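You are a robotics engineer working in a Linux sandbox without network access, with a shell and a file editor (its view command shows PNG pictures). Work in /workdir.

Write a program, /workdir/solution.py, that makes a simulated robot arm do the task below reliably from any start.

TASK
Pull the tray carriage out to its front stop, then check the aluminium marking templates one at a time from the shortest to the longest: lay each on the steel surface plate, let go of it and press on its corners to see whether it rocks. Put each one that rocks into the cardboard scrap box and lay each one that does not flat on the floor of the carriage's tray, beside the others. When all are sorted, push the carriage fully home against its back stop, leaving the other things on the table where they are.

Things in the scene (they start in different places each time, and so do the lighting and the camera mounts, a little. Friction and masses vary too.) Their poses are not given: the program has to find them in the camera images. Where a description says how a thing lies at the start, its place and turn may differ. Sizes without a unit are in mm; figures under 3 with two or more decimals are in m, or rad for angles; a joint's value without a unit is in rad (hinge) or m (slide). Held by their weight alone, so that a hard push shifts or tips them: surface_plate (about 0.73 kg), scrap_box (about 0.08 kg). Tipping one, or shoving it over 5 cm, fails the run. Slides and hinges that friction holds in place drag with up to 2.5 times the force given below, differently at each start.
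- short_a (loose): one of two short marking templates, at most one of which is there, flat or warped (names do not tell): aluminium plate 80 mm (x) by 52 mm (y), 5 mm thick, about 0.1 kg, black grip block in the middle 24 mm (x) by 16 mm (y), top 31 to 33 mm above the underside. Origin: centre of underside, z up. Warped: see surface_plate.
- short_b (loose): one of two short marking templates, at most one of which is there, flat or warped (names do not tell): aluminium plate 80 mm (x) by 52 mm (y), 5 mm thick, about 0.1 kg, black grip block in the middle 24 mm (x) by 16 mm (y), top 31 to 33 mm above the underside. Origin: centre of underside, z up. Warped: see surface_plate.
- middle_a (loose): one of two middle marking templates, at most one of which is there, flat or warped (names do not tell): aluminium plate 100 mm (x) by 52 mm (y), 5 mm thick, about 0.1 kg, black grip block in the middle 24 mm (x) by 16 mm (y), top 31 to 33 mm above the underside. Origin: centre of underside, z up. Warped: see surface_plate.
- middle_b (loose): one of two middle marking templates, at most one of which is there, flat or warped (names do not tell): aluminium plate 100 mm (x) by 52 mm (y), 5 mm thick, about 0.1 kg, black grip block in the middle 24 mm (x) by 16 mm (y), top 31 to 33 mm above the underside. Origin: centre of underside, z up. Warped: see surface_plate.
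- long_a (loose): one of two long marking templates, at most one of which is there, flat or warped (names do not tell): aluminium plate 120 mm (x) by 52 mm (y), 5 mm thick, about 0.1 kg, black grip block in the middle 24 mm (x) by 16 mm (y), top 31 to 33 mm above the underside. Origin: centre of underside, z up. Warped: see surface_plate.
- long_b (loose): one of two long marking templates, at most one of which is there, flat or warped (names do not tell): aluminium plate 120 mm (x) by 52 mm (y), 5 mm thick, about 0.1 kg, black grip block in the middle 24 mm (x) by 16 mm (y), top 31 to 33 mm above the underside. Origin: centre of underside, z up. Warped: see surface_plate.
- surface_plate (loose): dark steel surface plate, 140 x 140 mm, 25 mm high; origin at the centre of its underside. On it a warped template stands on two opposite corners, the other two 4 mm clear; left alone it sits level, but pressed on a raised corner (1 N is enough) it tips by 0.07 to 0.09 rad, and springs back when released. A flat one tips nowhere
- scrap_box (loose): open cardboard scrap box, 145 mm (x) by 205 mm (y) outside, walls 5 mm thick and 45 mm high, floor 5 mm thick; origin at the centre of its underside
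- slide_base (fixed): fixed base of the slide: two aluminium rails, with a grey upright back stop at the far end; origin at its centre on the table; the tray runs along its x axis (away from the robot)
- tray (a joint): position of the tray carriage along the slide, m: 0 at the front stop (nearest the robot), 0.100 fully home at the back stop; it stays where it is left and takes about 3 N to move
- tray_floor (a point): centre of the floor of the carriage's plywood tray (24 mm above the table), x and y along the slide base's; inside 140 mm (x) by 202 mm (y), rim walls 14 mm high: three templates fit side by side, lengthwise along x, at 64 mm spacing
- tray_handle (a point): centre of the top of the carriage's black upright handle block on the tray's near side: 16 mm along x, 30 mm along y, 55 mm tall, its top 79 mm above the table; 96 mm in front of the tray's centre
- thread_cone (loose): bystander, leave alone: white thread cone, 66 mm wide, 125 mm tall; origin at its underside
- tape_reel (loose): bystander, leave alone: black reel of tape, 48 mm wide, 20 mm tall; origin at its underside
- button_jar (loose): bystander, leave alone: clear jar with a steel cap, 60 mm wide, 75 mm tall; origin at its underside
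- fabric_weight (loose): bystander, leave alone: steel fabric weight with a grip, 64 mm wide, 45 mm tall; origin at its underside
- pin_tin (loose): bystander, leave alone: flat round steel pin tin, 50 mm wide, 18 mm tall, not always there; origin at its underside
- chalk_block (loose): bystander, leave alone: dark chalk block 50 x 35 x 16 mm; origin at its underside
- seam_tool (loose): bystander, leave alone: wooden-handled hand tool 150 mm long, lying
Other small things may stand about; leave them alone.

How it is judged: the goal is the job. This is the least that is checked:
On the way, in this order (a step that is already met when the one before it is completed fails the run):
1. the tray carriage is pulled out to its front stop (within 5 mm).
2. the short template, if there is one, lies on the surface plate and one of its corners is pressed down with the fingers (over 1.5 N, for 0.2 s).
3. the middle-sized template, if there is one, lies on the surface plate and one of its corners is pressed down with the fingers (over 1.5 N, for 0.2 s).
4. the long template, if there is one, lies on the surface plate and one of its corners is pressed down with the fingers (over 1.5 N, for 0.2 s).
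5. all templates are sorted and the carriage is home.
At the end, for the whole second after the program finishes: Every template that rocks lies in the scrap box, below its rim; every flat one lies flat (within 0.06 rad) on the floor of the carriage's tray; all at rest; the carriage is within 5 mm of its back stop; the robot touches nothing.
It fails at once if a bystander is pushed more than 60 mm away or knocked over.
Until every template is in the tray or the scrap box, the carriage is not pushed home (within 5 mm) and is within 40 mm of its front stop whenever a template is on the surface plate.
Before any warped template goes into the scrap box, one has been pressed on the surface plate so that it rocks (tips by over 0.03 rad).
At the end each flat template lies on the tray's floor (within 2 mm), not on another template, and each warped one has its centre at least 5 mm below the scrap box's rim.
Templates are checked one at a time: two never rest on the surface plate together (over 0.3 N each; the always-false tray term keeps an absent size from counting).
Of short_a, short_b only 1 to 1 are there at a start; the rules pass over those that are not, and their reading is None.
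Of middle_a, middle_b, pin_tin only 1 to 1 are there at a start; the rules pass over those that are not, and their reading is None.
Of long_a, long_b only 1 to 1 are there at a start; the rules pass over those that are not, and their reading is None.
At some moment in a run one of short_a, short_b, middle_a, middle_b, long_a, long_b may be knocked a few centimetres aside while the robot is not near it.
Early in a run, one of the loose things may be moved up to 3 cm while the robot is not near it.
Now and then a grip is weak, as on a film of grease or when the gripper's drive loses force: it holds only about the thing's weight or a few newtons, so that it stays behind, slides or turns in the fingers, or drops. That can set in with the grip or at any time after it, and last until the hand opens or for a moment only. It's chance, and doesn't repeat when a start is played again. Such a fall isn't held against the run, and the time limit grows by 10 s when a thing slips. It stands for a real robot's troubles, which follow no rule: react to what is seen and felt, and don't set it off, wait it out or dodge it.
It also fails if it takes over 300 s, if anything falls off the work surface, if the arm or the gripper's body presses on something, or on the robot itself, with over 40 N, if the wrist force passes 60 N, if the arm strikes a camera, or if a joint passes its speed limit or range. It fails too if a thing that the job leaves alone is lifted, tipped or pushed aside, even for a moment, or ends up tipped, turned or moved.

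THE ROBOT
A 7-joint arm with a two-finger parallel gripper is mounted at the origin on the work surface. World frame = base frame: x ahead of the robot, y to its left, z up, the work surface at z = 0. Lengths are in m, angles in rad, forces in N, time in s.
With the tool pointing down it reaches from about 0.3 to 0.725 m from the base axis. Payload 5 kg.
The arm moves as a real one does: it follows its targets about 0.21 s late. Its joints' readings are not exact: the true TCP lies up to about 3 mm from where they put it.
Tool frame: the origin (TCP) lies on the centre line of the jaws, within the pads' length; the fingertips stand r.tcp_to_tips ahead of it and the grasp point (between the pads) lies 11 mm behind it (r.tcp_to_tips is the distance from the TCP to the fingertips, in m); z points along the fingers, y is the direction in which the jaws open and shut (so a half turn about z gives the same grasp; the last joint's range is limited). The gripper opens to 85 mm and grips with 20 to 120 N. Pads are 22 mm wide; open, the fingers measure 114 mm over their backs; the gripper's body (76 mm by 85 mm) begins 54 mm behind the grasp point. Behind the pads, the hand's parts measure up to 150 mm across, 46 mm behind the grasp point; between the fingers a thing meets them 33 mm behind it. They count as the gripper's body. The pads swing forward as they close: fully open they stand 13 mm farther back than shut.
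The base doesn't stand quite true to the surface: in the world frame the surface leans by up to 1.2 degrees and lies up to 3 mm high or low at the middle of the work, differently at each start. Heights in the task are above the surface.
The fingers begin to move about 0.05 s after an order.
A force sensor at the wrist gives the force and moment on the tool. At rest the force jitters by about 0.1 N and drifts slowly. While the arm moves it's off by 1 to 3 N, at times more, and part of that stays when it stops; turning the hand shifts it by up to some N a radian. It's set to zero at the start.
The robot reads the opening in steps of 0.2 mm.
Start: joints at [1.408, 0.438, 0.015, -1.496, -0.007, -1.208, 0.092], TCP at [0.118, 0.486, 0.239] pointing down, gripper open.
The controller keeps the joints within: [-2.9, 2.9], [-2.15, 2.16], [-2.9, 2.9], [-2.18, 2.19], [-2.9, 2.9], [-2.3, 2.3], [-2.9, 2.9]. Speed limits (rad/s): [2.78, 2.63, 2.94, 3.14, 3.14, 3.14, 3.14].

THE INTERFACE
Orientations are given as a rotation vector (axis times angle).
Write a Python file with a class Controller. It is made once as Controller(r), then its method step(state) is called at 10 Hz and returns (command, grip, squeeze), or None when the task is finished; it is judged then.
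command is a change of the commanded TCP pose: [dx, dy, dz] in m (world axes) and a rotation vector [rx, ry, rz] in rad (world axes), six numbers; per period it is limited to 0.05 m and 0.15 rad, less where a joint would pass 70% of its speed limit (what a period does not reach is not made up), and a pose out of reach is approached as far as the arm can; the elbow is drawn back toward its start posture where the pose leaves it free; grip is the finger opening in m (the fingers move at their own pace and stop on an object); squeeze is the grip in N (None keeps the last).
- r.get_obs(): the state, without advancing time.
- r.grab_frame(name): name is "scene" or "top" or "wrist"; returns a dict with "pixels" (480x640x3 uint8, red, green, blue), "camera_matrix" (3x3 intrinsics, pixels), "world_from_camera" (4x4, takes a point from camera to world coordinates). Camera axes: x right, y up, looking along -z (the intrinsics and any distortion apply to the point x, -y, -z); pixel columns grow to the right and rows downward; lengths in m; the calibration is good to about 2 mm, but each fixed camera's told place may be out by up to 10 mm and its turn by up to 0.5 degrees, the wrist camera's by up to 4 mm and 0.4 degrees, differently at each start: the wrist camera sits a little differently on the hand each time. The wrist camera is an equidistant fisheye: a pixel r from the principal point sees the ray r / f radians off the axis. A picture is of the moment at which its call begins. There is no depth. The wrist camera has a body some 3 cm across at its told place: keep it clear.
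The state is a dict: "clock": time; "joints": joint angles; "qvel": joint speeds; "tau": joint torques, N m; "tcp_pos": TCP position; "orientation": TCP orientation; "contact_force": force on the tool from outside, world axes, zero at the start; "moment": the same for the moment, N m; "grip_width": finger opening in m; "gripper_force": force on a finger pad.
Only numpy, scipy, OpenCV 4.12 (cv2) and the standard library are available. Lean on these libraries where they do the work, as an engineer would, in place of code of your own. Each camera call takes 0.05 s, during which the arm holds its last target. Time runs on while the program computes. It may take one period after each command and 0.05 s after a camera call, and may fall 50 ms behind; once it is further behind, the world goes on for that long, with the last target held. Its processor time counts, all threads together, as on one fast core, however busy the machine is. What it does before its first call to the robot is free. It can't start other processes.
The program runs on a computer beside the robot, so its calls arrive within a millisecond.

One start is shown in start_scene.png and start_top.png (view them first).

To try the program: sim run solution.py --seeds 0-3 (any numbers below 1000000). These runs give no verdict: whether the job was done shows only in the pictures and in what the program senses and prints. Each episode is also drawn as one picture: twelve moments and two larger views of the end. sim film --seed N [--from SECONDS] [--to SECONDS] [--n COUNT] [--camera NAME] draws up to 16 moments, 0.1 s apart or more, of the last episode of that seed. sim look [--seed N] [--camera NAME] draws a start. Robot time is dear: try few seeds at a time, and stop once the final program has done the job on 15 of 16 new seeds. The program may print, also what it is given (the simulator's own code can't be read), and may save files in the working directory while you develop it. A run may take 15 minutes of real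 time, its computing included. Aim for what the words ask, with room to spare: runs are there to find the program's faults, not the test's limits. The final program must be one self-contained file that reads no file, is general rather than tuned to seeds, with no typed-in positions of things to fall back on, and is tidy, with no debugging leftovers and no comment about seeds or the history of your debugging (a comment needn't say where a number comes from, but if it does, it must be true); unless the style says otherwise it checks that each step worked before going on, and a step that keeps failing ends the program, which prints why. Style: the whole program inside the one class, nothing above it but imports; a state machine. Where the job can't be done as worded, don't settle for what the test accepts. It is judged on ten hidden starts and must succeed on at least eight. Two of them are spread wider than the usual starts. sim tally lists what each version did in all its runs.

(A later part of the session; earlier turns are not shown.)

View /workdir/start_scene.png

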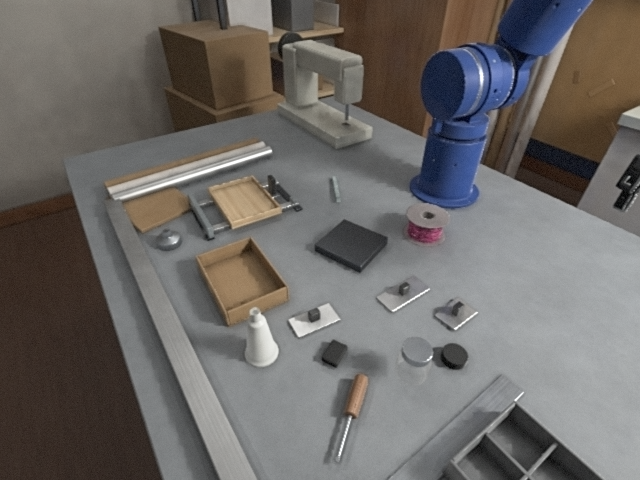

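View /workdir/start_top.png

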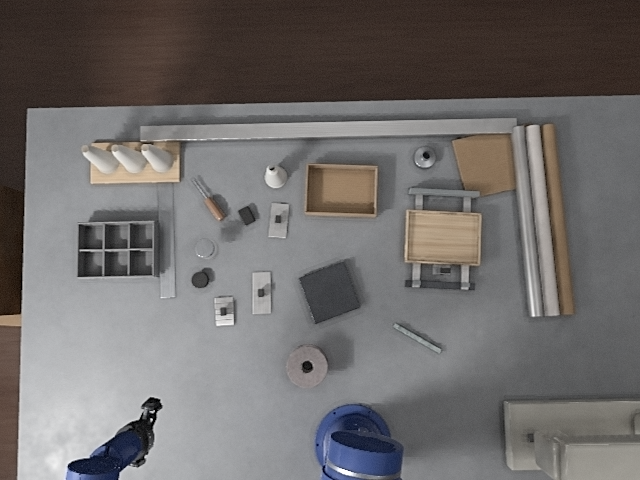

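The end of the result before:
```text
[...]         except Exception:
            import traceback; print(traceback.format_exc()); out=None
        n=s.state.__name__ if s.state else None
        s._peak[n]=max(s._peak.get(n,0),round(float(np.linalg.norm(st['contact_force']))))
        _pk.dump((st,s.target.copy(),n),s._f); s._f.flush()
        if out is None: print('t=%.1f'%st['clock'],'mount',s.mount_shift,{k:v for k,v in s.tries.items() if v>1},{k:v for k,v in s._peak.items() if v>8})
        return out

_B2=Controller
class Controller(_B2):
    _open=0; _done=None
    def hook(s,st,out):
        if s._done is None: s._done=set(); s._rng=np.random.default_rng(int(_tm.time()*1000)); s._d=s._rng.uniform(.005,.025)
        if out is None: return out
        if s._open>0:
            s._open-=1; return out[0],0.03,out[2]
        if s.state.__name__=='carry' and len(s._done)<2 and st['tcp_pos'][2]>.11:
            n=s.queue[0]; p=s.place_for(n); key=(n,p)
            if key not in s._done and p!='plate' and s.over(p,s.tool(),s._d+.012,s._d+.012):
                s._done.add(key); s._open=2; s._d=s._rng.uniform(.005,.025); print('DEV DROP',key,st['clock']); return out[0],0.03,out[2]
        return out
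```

```bash
cd /workdir && ls -t data | head -8; for d in $(ls -t data | head -6); do echo $d; tail -2 data/$d/ev.txt; done; ls -t pics | head; sim tally | tail -30
```

```text
r22700_a499
r22700_1c55
r22700_8bd7
r22452_7c3d
r22452_d91c
r22452_c126
r22452_7f39
r22227_b69a
r22700_a499
 218.8   fit v71 tray [ 0.618  -0.2592  0.0353] -0.030 [1. 1. 1. 1.]
 218.8 == None
r22700_1c55
 181.8   fit v56 tray [ 0.6038 -0.1791  0.0385] -0.042 [1. 1. 1. 1.]
 181.8 == None
r22700_8bd7
 137.0 == search_lost
 137.0 == None
r22452_7c3d
 214.3   fit v69 tray [ 0.6113 -0.261   0.0414] 0.044 [1. 1. 1. 1.]
 214.3 == None
r22452_d91c
 220.4   fit v72 tray [ 0.6125 -0.2463  0.0346] 0.007 [1. 1. 1. 1.]
 220.4 == None
r22452_c126
 201.0   fit v66 tray [ 0.6041 -0.2523  0.036 ] 0.006 [1. 1. 1. 1.]
 201.0 == None
part_1_1000.png
film_37_1003.png
film_37_1002.png
film_37_1001.png
film_37_1000.png
look_74.png
look_73.png
look_72.png
look_71.png
look_70.png
versions 1-1: 2 runs
version 2, dev/ex1.py: 1 runs, on seeds 1; peak wrist force 2 N, highest fall 0 mm, largest shift of a thing to be left alone 0 mm
version 3, dev/dev.py: 1 runs, on seeds 1; peak wrist force 61 N, highest fall 0 mm, largest shift of a thing to be left alone 0 mm
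version 4, dev/dev.py: 1 runs, on seeds 1; peak wrist force 34 N, highest fall 0 mm, largest shift of a thing to be left alone 0 mm
version 5, dev/dev.py: 3 runs, on seeds 2,11,22; peak wrist force 32 N, highest fall 0 mm, largest shift of a thing to be left alone 3 mm
version 6, dev/dev2.py: 3 runs, on seeds 3,7,19; peak wrist force 24 N, highest fall 54 mm, largest shift of a thing to be left alone 0 mm
version 7, dev/dev2.py: 3 runs, on seeds 3,7,13; peak wrist force 37 N, highest fall 62 mm, largest shift of a thing to be left alone 0 mm
version 8, dev/dev.py: 4 runs, on seeds 100-103; peak wrist force 30 N, highest fall 0 mm, largest shift of a thing to be left alone 3 mm
version 9, dev/dev.py: 4 runs, on seeds 11,104-106; peak wrist force 48 N, highest fall 0 mm, largest shift of a thing to be left alone 1 mm
version 10, dev/dev.py: 4 runs, on seeds 104-105,107-108; peak wrist force 60 N, highest fall 0 mm, largest shift of a thing to be left alone 0 mm
version 11, dev/dev.py: 4 runs, on seeds 104-105,108-109; peak wrist force 28 N, highest fall 0 mm, largest shift of a thing to be left alone 0 mm
version 12, dev/dev2.py: 3 runs, on seeds 7-8,101; peak wrist force 28 N, highest fall 50 mm, largest shift of a thing to be left alone 0 mm
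version 13, solution.py as it stands: 4 runs, on seeds 1000-1003; peak wrist force 27 N, highest fall 2 mm, largest shift of a thing to be left alone 4 mm
```

```bash
cd /workdir && cat data/r22700_8bd7/ev.txt | cut -c1-220; cat dev/lib.py; sim --help; sim tally --help
```

View /workdir/pics/film_37_1003.png

```text
   0.0 == identify
   3.6   rec v1 ('short', 'middle', 'long') -> short [ 0.3259  0.3237 -0.0027] 0.305 tilt 0.00 ['1.00s', '0.41m', '0.31l'] 3
   6.2   rec v2 ('short', 'middle', 'long') -> long [0.5407 0.1815 0.0001] 0.034 tilt 0.00 ['1.00l', '0.41m', '0.36s'] 3
   6.2 == calibrate
   7.9   rec v3 ['long'] -> long [0.5407 0.1815 0.0008] 0.033 tilt 0.00 ['1.00l'] 1
  11.2   rec v4 ['long'] -> long [0.5438 0.179  0.0014] 0.035 tilt 0.00 ['0.93l'] 1
  11.2 == pull_carriage
  14.6   fit v5 tray [ 0.5739 -0.2648  0.0398] 0.033 [1. 1. 1. 1.]
  25.3   creep True v 0.009 went 57.5 of 114.0 [ 0.4464 -0.2664  0.0711]
  27.6   fit v6 tray [ 0.5251 -0.2663  0.0391] 0.033 [1. 1. 1. 1.]
  27.6 == choose_goal
  30.3   fit v7 plate [0.4786 0.0284 0.0186] 0.096 [1.   1.   0.67 1.  ]
  30.3 == locate
  33.8   rec v8 ['short'] -> short [ 0.3284  0.3248 -0.0017] 0.303 tilt 0.00 ['0.98s'] 1
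  33.8 == pick
  38.7   shift [0. 0.]
  38.7 == carry
  42.8 == lay
  42.8   shift [0.2 0. ]
  47.3   creep True v 0.005 went 9.5 of 19.0 [0.4788 0.029  0.0459]
  48.0 == locate
  51.8   rec v12 ['short'] -> short [0.4792 0.0289 0.03  ] 0.098 tilt 0.00 ['1.00s', '0.14s', '0.13s'] 3
  51.8 == press_corners
  58.6   creep True v 0.004 went 15.3 of 22.0 [0.4351 0.0493 0.0327]
  59.7   shift [-0.8 -0.6]
  59.7   shift [-0.2 -0.6]
  64.7   creep True v 0.004 went 14.6 of 22.0 [0.4399 0.0011 0.0334]
  66.0   shift [-1.8 -2.4]
  66.0   shift [-1.2 -2.4]
  66.0 == choose_goal
  69.1   fit v19 box [0.711  0.0061 0.0453] -0.012 [1. 1. 1. 1.]
  69.1 == locate
  71.3   rec v20 ['short'] -> short [0.4396 0.0098 0.0281] 0.137 tilt 0.00 ['1.00s', '0.06s'] 2
  72.6   rec v21 ['short'] -> short [0.4397 0.0099 0.0289] 0.136 tilt 0.00 ['1.00s', '0.04s'] 2
  72.6 == pick
  76.6   shift [0. 0.]
  76.6 == carry
  78.9 == dropped
  79.3 == choose_goal
  80.8   fit v24 box [0.7108 0.0061 0.0453] -0.011 [1. 1. 1. 1.]
  80.8 == locate
  81.9   rec v25 ['short'] -> None ['0.53s', '0.50s', '0.44s', '0.40s'] 32
  81.9 == search_lost
  93.2   rec v27 ['short'] -> None [ 0.6495 -0.2065  0.005 ] 0.007 tilt 0.00 ['0.52s', '0.51s', '0.50s', '0.49s'] 35
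  96.5   rec v28 ['short'] -> None [ 0.6565 -0.347   0.005 ] 0.038 tilt 0.00 ['0.49s', '0.48s', '0.46s', '0.46s'] 35
  96.5 == search_lost
 109.1   rec v30 ['short'] -> None [ 0.6455 -0.2065  0.005 ] 0.007 tilt 0.00 ['0.53s', '0.51s', '0.51s', '0.51s'] 35
 112.2   rec v31 ['short'] -> None [ 0.6125 -0.3045  0.005 ] -1.499 tilt 0.00 ['0.53s', '0.50s', '0.50s', '0.47s'] 35
 116.4   rec v32 ['short'] -> None [ 0.6505 -0.3485  0.005 ] -0.001 tilt 0.00 ['0.60s', '0.51s', '0.51s', '0.50s'] 35
 120.7   rec v33 ['short'] -> None [ 0.6465 -0.3465  0.005 ] 0.038 tilt 0.00 ['0.54s', '0.49s', '0.48s', '0.47s'] 34
 120.7 == search_lost
 133.7   rec v35 ['short'] -> None [ 0.6445 -0.347   0.005 ] 0.038 tilt 0.00 ['0.48s', '0.46s', '0.45s', '0.45s'] 35
 137.0   rec v36 ['short'] -> None [ 0.6495 -0.2065  0.005 ] 0.007 tilt 0.00 ['0.58s', '0.53s', '0.50s', '0.49s'] 35
 137.0 == search_lost
 137.0 == None
import pickle,sys,glob,numpy as np,cv2
sys.path.insert(0,'/workdir')
def rd(k): return sorted(glob.glob('/workdir/data/r%s*/'%k))[-1]
def log(k):
    f=open(rd(k)+'log.pkl','rb'); o=[]
    try:
        while 1: o.append(pickle.load(f))
    except Exception: return o
def view(k,i):
    v=pickle.load(open(rd(k)+'v%03d.pkl'%i,'rb')); v['image']=v['image'].astype('f4'); return v
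if __name__=='__main__':
    if sys.argv[1]=='tr':
        np.set_printoptions(precision=1,suppress=True,linewidth=170,floatmode='fixed',sign=' ')
        L=log(sys.argv[2])
        for a,b in zip(sys.argv[3::2],sys.argv[4::2]):
            print('--')
            for st,T,s in L:
                if float(a)<=st['clock']<=float(b): print('%.2f'%st['clock'],s,st['tcp_pos']*1000,(T[:3,3]-st['tcp_pos'])*1000,st['contact_force'],'%.1f'%(st['grip_width']*1000),'%.0f'%st['gripper_force'])
    else:
        im=[view(*(lambda a,b:(a,int(b)))(*x.split(':')))['image'][...,::-1].astype('u1') for x in sys.argv[2:]]
        while len(im)%3: im.append(im[0]*0)
        cv2.imwrite('/workdir/m1.png',np.vstack([np.hstack(im[i:i+3]) for i in range(0,len(im),3)]))
usage: sim [-h] {run,look,film,tally} ...

positional arguments:
  {run,look,film,tally}

options:
  -h, --help            show this help message and exit
usage: sim tally [-h] [program]

positional arguments:
  program

options:
  -h, --help  show this help message and exit
```

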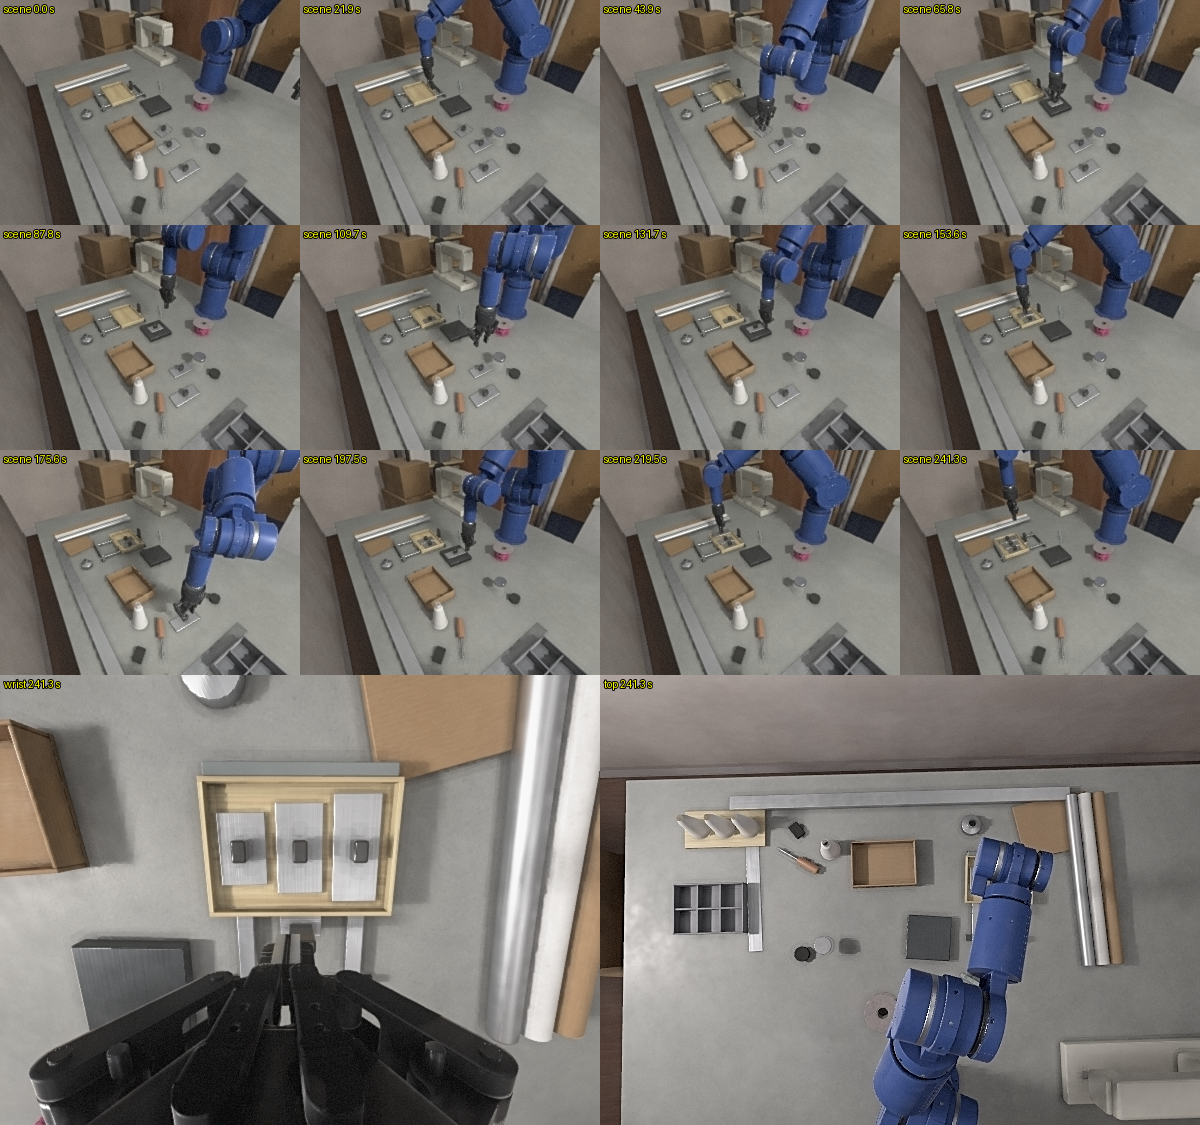

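View /workdir/pics/part_1_1000.png

View /workdir/pics/film_37_1000.png

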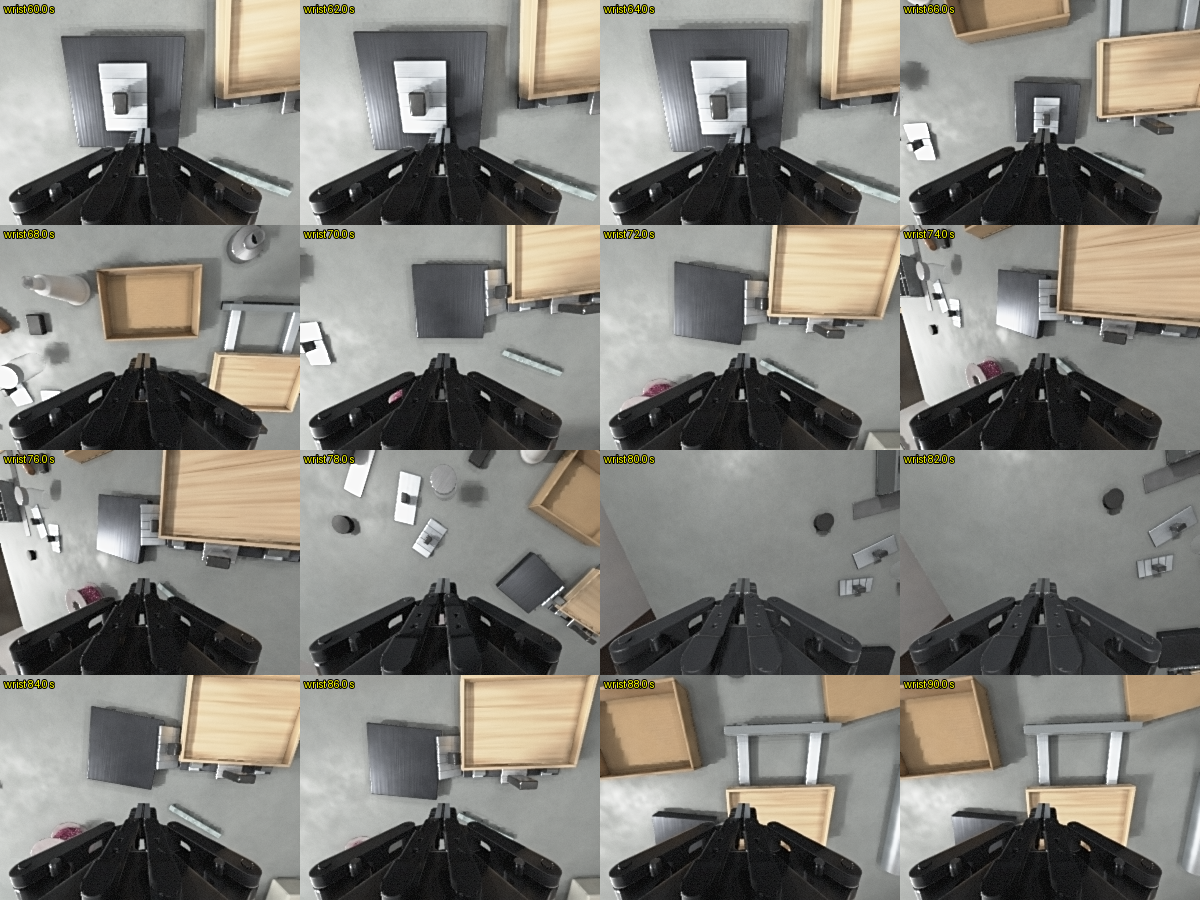

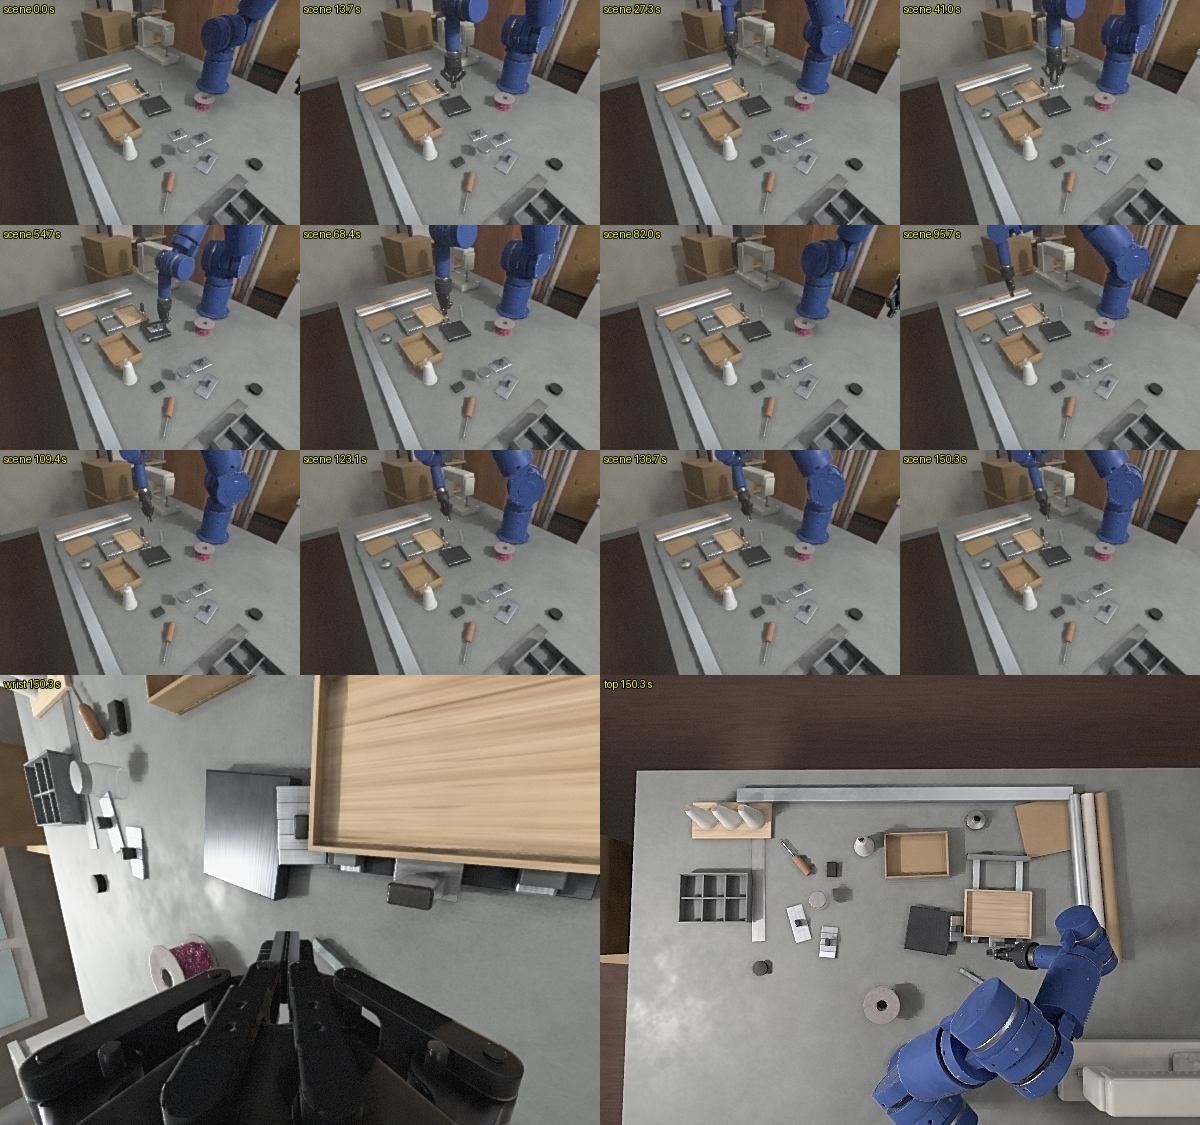

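```bash
cd /workdir && for s in 1000 1001 1002 1003; do sim film --seed $s --n 2 --camera top; done; ls -t pics | head -5; python3 -c "
import cv2,glob
for f in sorted(glob.glob('pics/part_*_100[0-3].png')): print(f,cv2.imread(f).shape)"
```

```text
picture: /workdir/pics/part_2_1000.png
picture: /workdir/pics/part_3_1001.png
picture: /workdir/pics/part_4_1002.png
picture: /workdir/pics/part_5_1003.png
part_5_1003.png
part_4_1002.png
part_3_1001.png
part_2_1000.png
part_1_1000.png
pics/part_1_1000.png (900, 1200, 3)
pics/part_2_1000.png (450, 1200, 3)
pics/part_3_1001.png (450, 1200, 3)
pics/part_4_1002.png (450, 1200, 3)
pics/part_5_1003.png (450, 1200, 3)
```

```bash
cd /workdir && cat > dev/diff.py <<'E'
import cv2,sys,numpy as np
o=[]
for f in sys.argv[1:]:
    a=cv2.imread(f); A,B=a[:,:600].astype(int),a[:,600:].astype(int)
    d=np.clip(128+2*(B-A),0,255).astype('u1')
    o.append(cv2.resize(np.hstack([A.astype('u1')[80:350,60:480],d[80:350,60:480]]),None,fx=1.2,fy=1.2))
if len(o)%2: o.append(o[0]*0)
cv2.imwrite('m1.png',np.vstack([np.hstack(o[i:i+2]) for i in range(0,len(o),2)]))
E
python3 dev/diff.py pics/part_[2-5]_100?.png
```

View /workdir/m1.png

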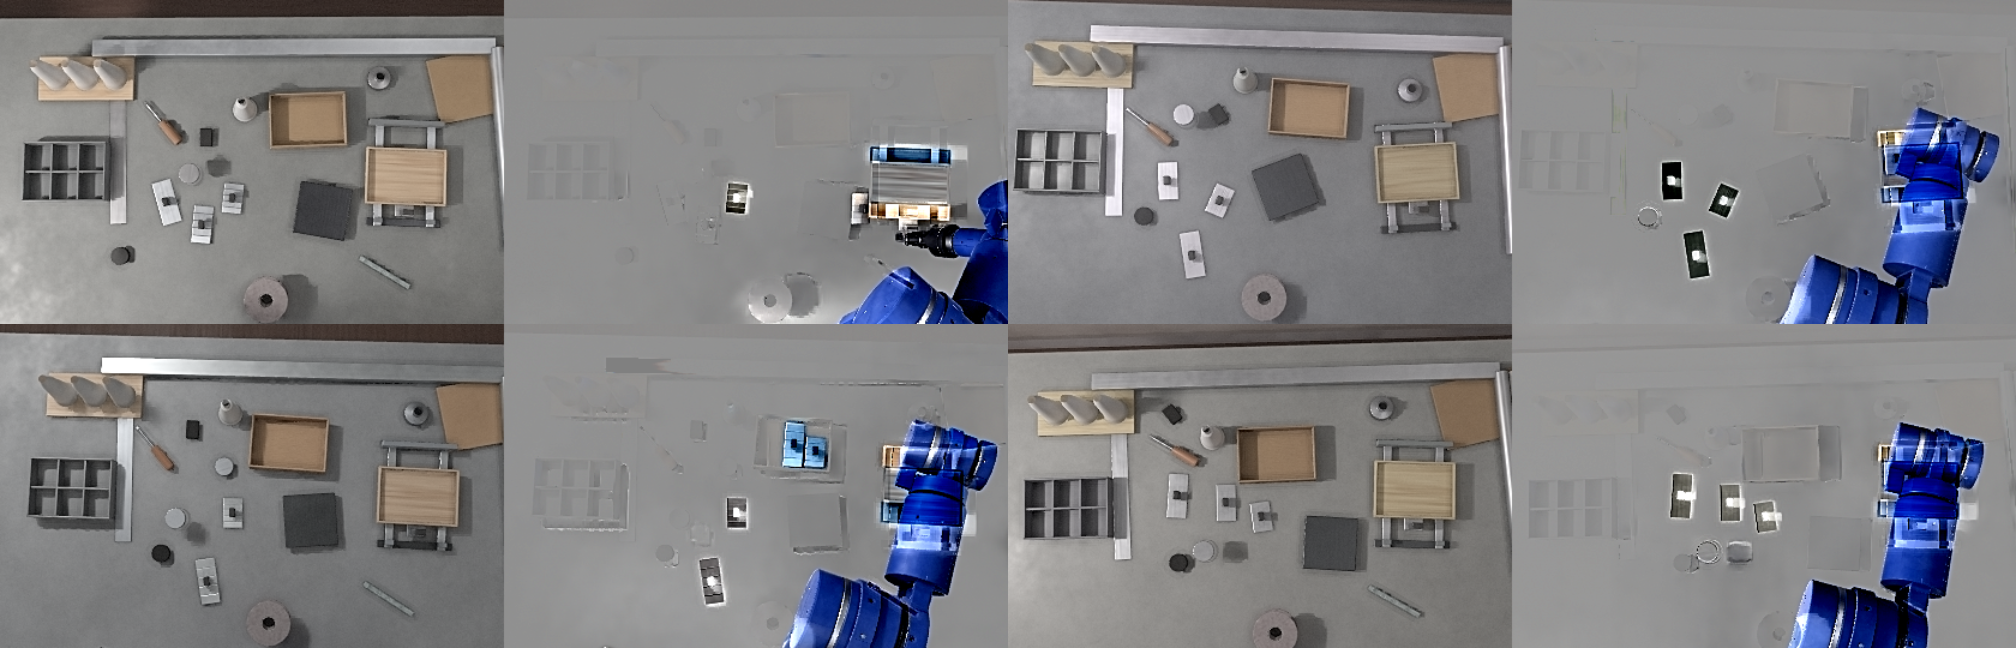

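```bash
cd /workdir && fs=""; for a in "1001 0 26" "1001 26 224" "1003 0 26" "1003 26 240"; do set -- $a; fs="$fs $(sim film --seed $1 --from $2 --to $3 --n 2 --camera top | cut -d' ' -f2)"; done; python3 dev/diff.py $fs
```

View /workdir/m1.png

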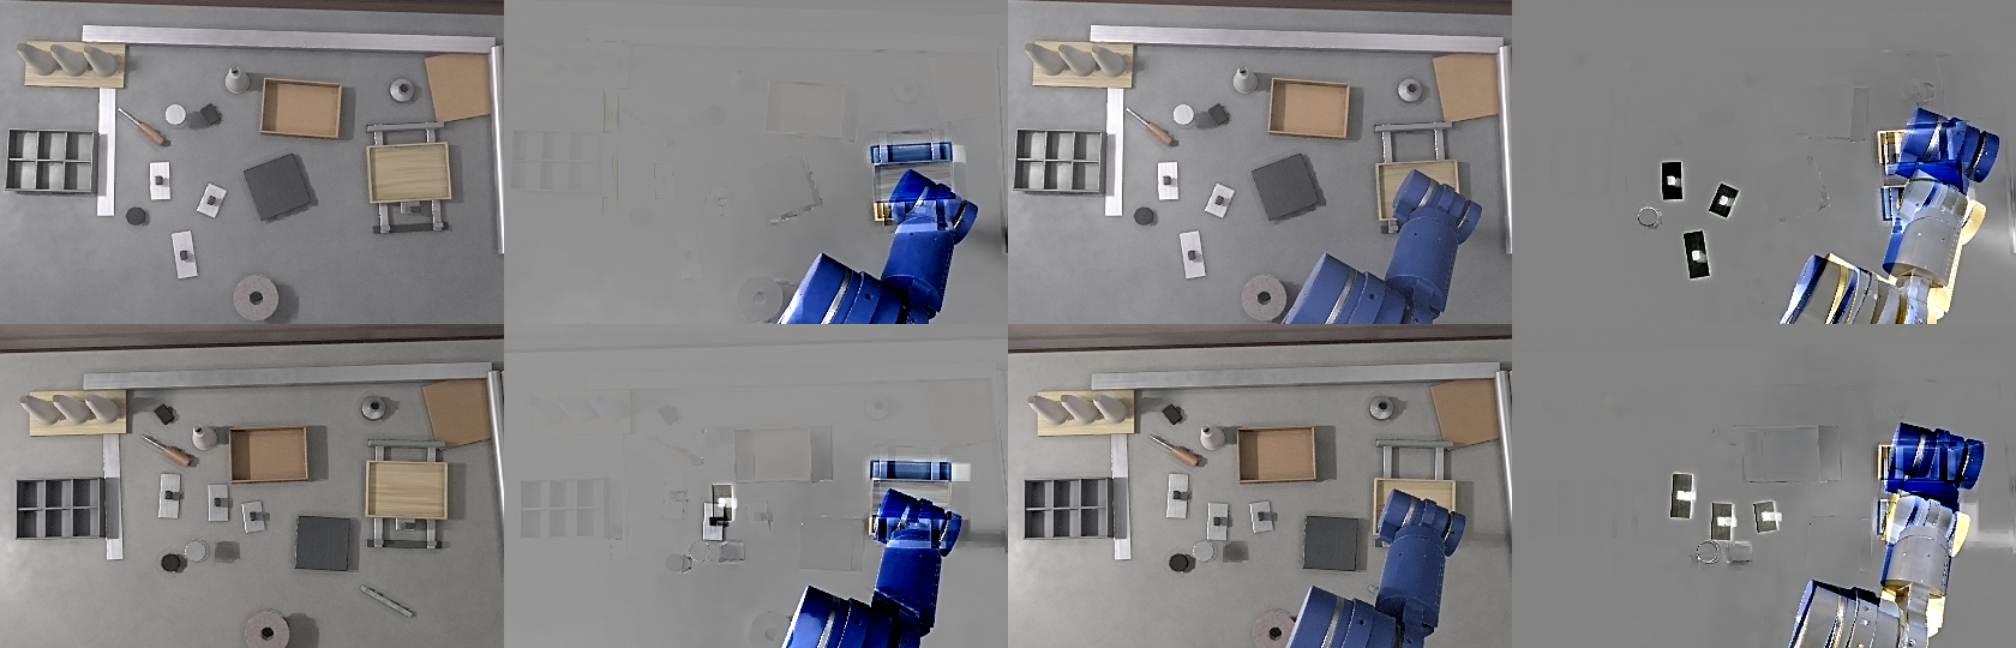

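```bash
cd /workdir && cat > dev/trk.py <<'E'
import cv2,sys,subprocess,numpy as np
seed,x,y=map(int,sys.argv[1:4]); ts=sys.argv[4:]
ref=None
for t in ts:
    f=subprocess.run(f'sim film --seed {seed} --from 0 --to {t} --n 2 --camera top',shell=True,capture_output=True,text=True).stdout.split()[-1]
    a=cv2.imread(f,0).astype('f4'); up=lambda im,h: cv2.resize(im[y-h:y+h,x-h:x+h],None,fx=8,fy=8,interpolation=cv2.INTER_CUBIC)
    _,c,_,p=cv2.minMaxLoc(cv2.matchTemplate(up(a[:,600:],16),up(a[:,:600],10),cv2.TM_CCOEFF_NORMED)); print(t,round(c,2),(np.array(p)-48)/8)
E
python3 dev/trk.py 1001 173 260 26 50 80 110 140 170 200 224; python3 dev/trk.py 1003 223 269 26 50 80 105 130 160 200 240
```

```text
26 1.0 [0. 0.]
50 1.0 [0. 0.]
80 0.87 [-0.125  0.125]
110 0.98 [-0.125  0.75 ]
140 0.98 [-0.125  0.625]
170 0.98 [-0.125  0.75 ]
200 0.98 [-0.125  0.625]
224 0.98 [-0.125  0.625]
26 0.93 [0. 0.]
50 0.27 [ 6.    -0.625]
80 0.93 [0. 0.]
105 0.93 [0. 0.]
130 0.86 [-0.125  1.   ]
160 0.86 [0. 1.]
200 0.85 [0. 1.]
240 0.86 [0. 1.]
```

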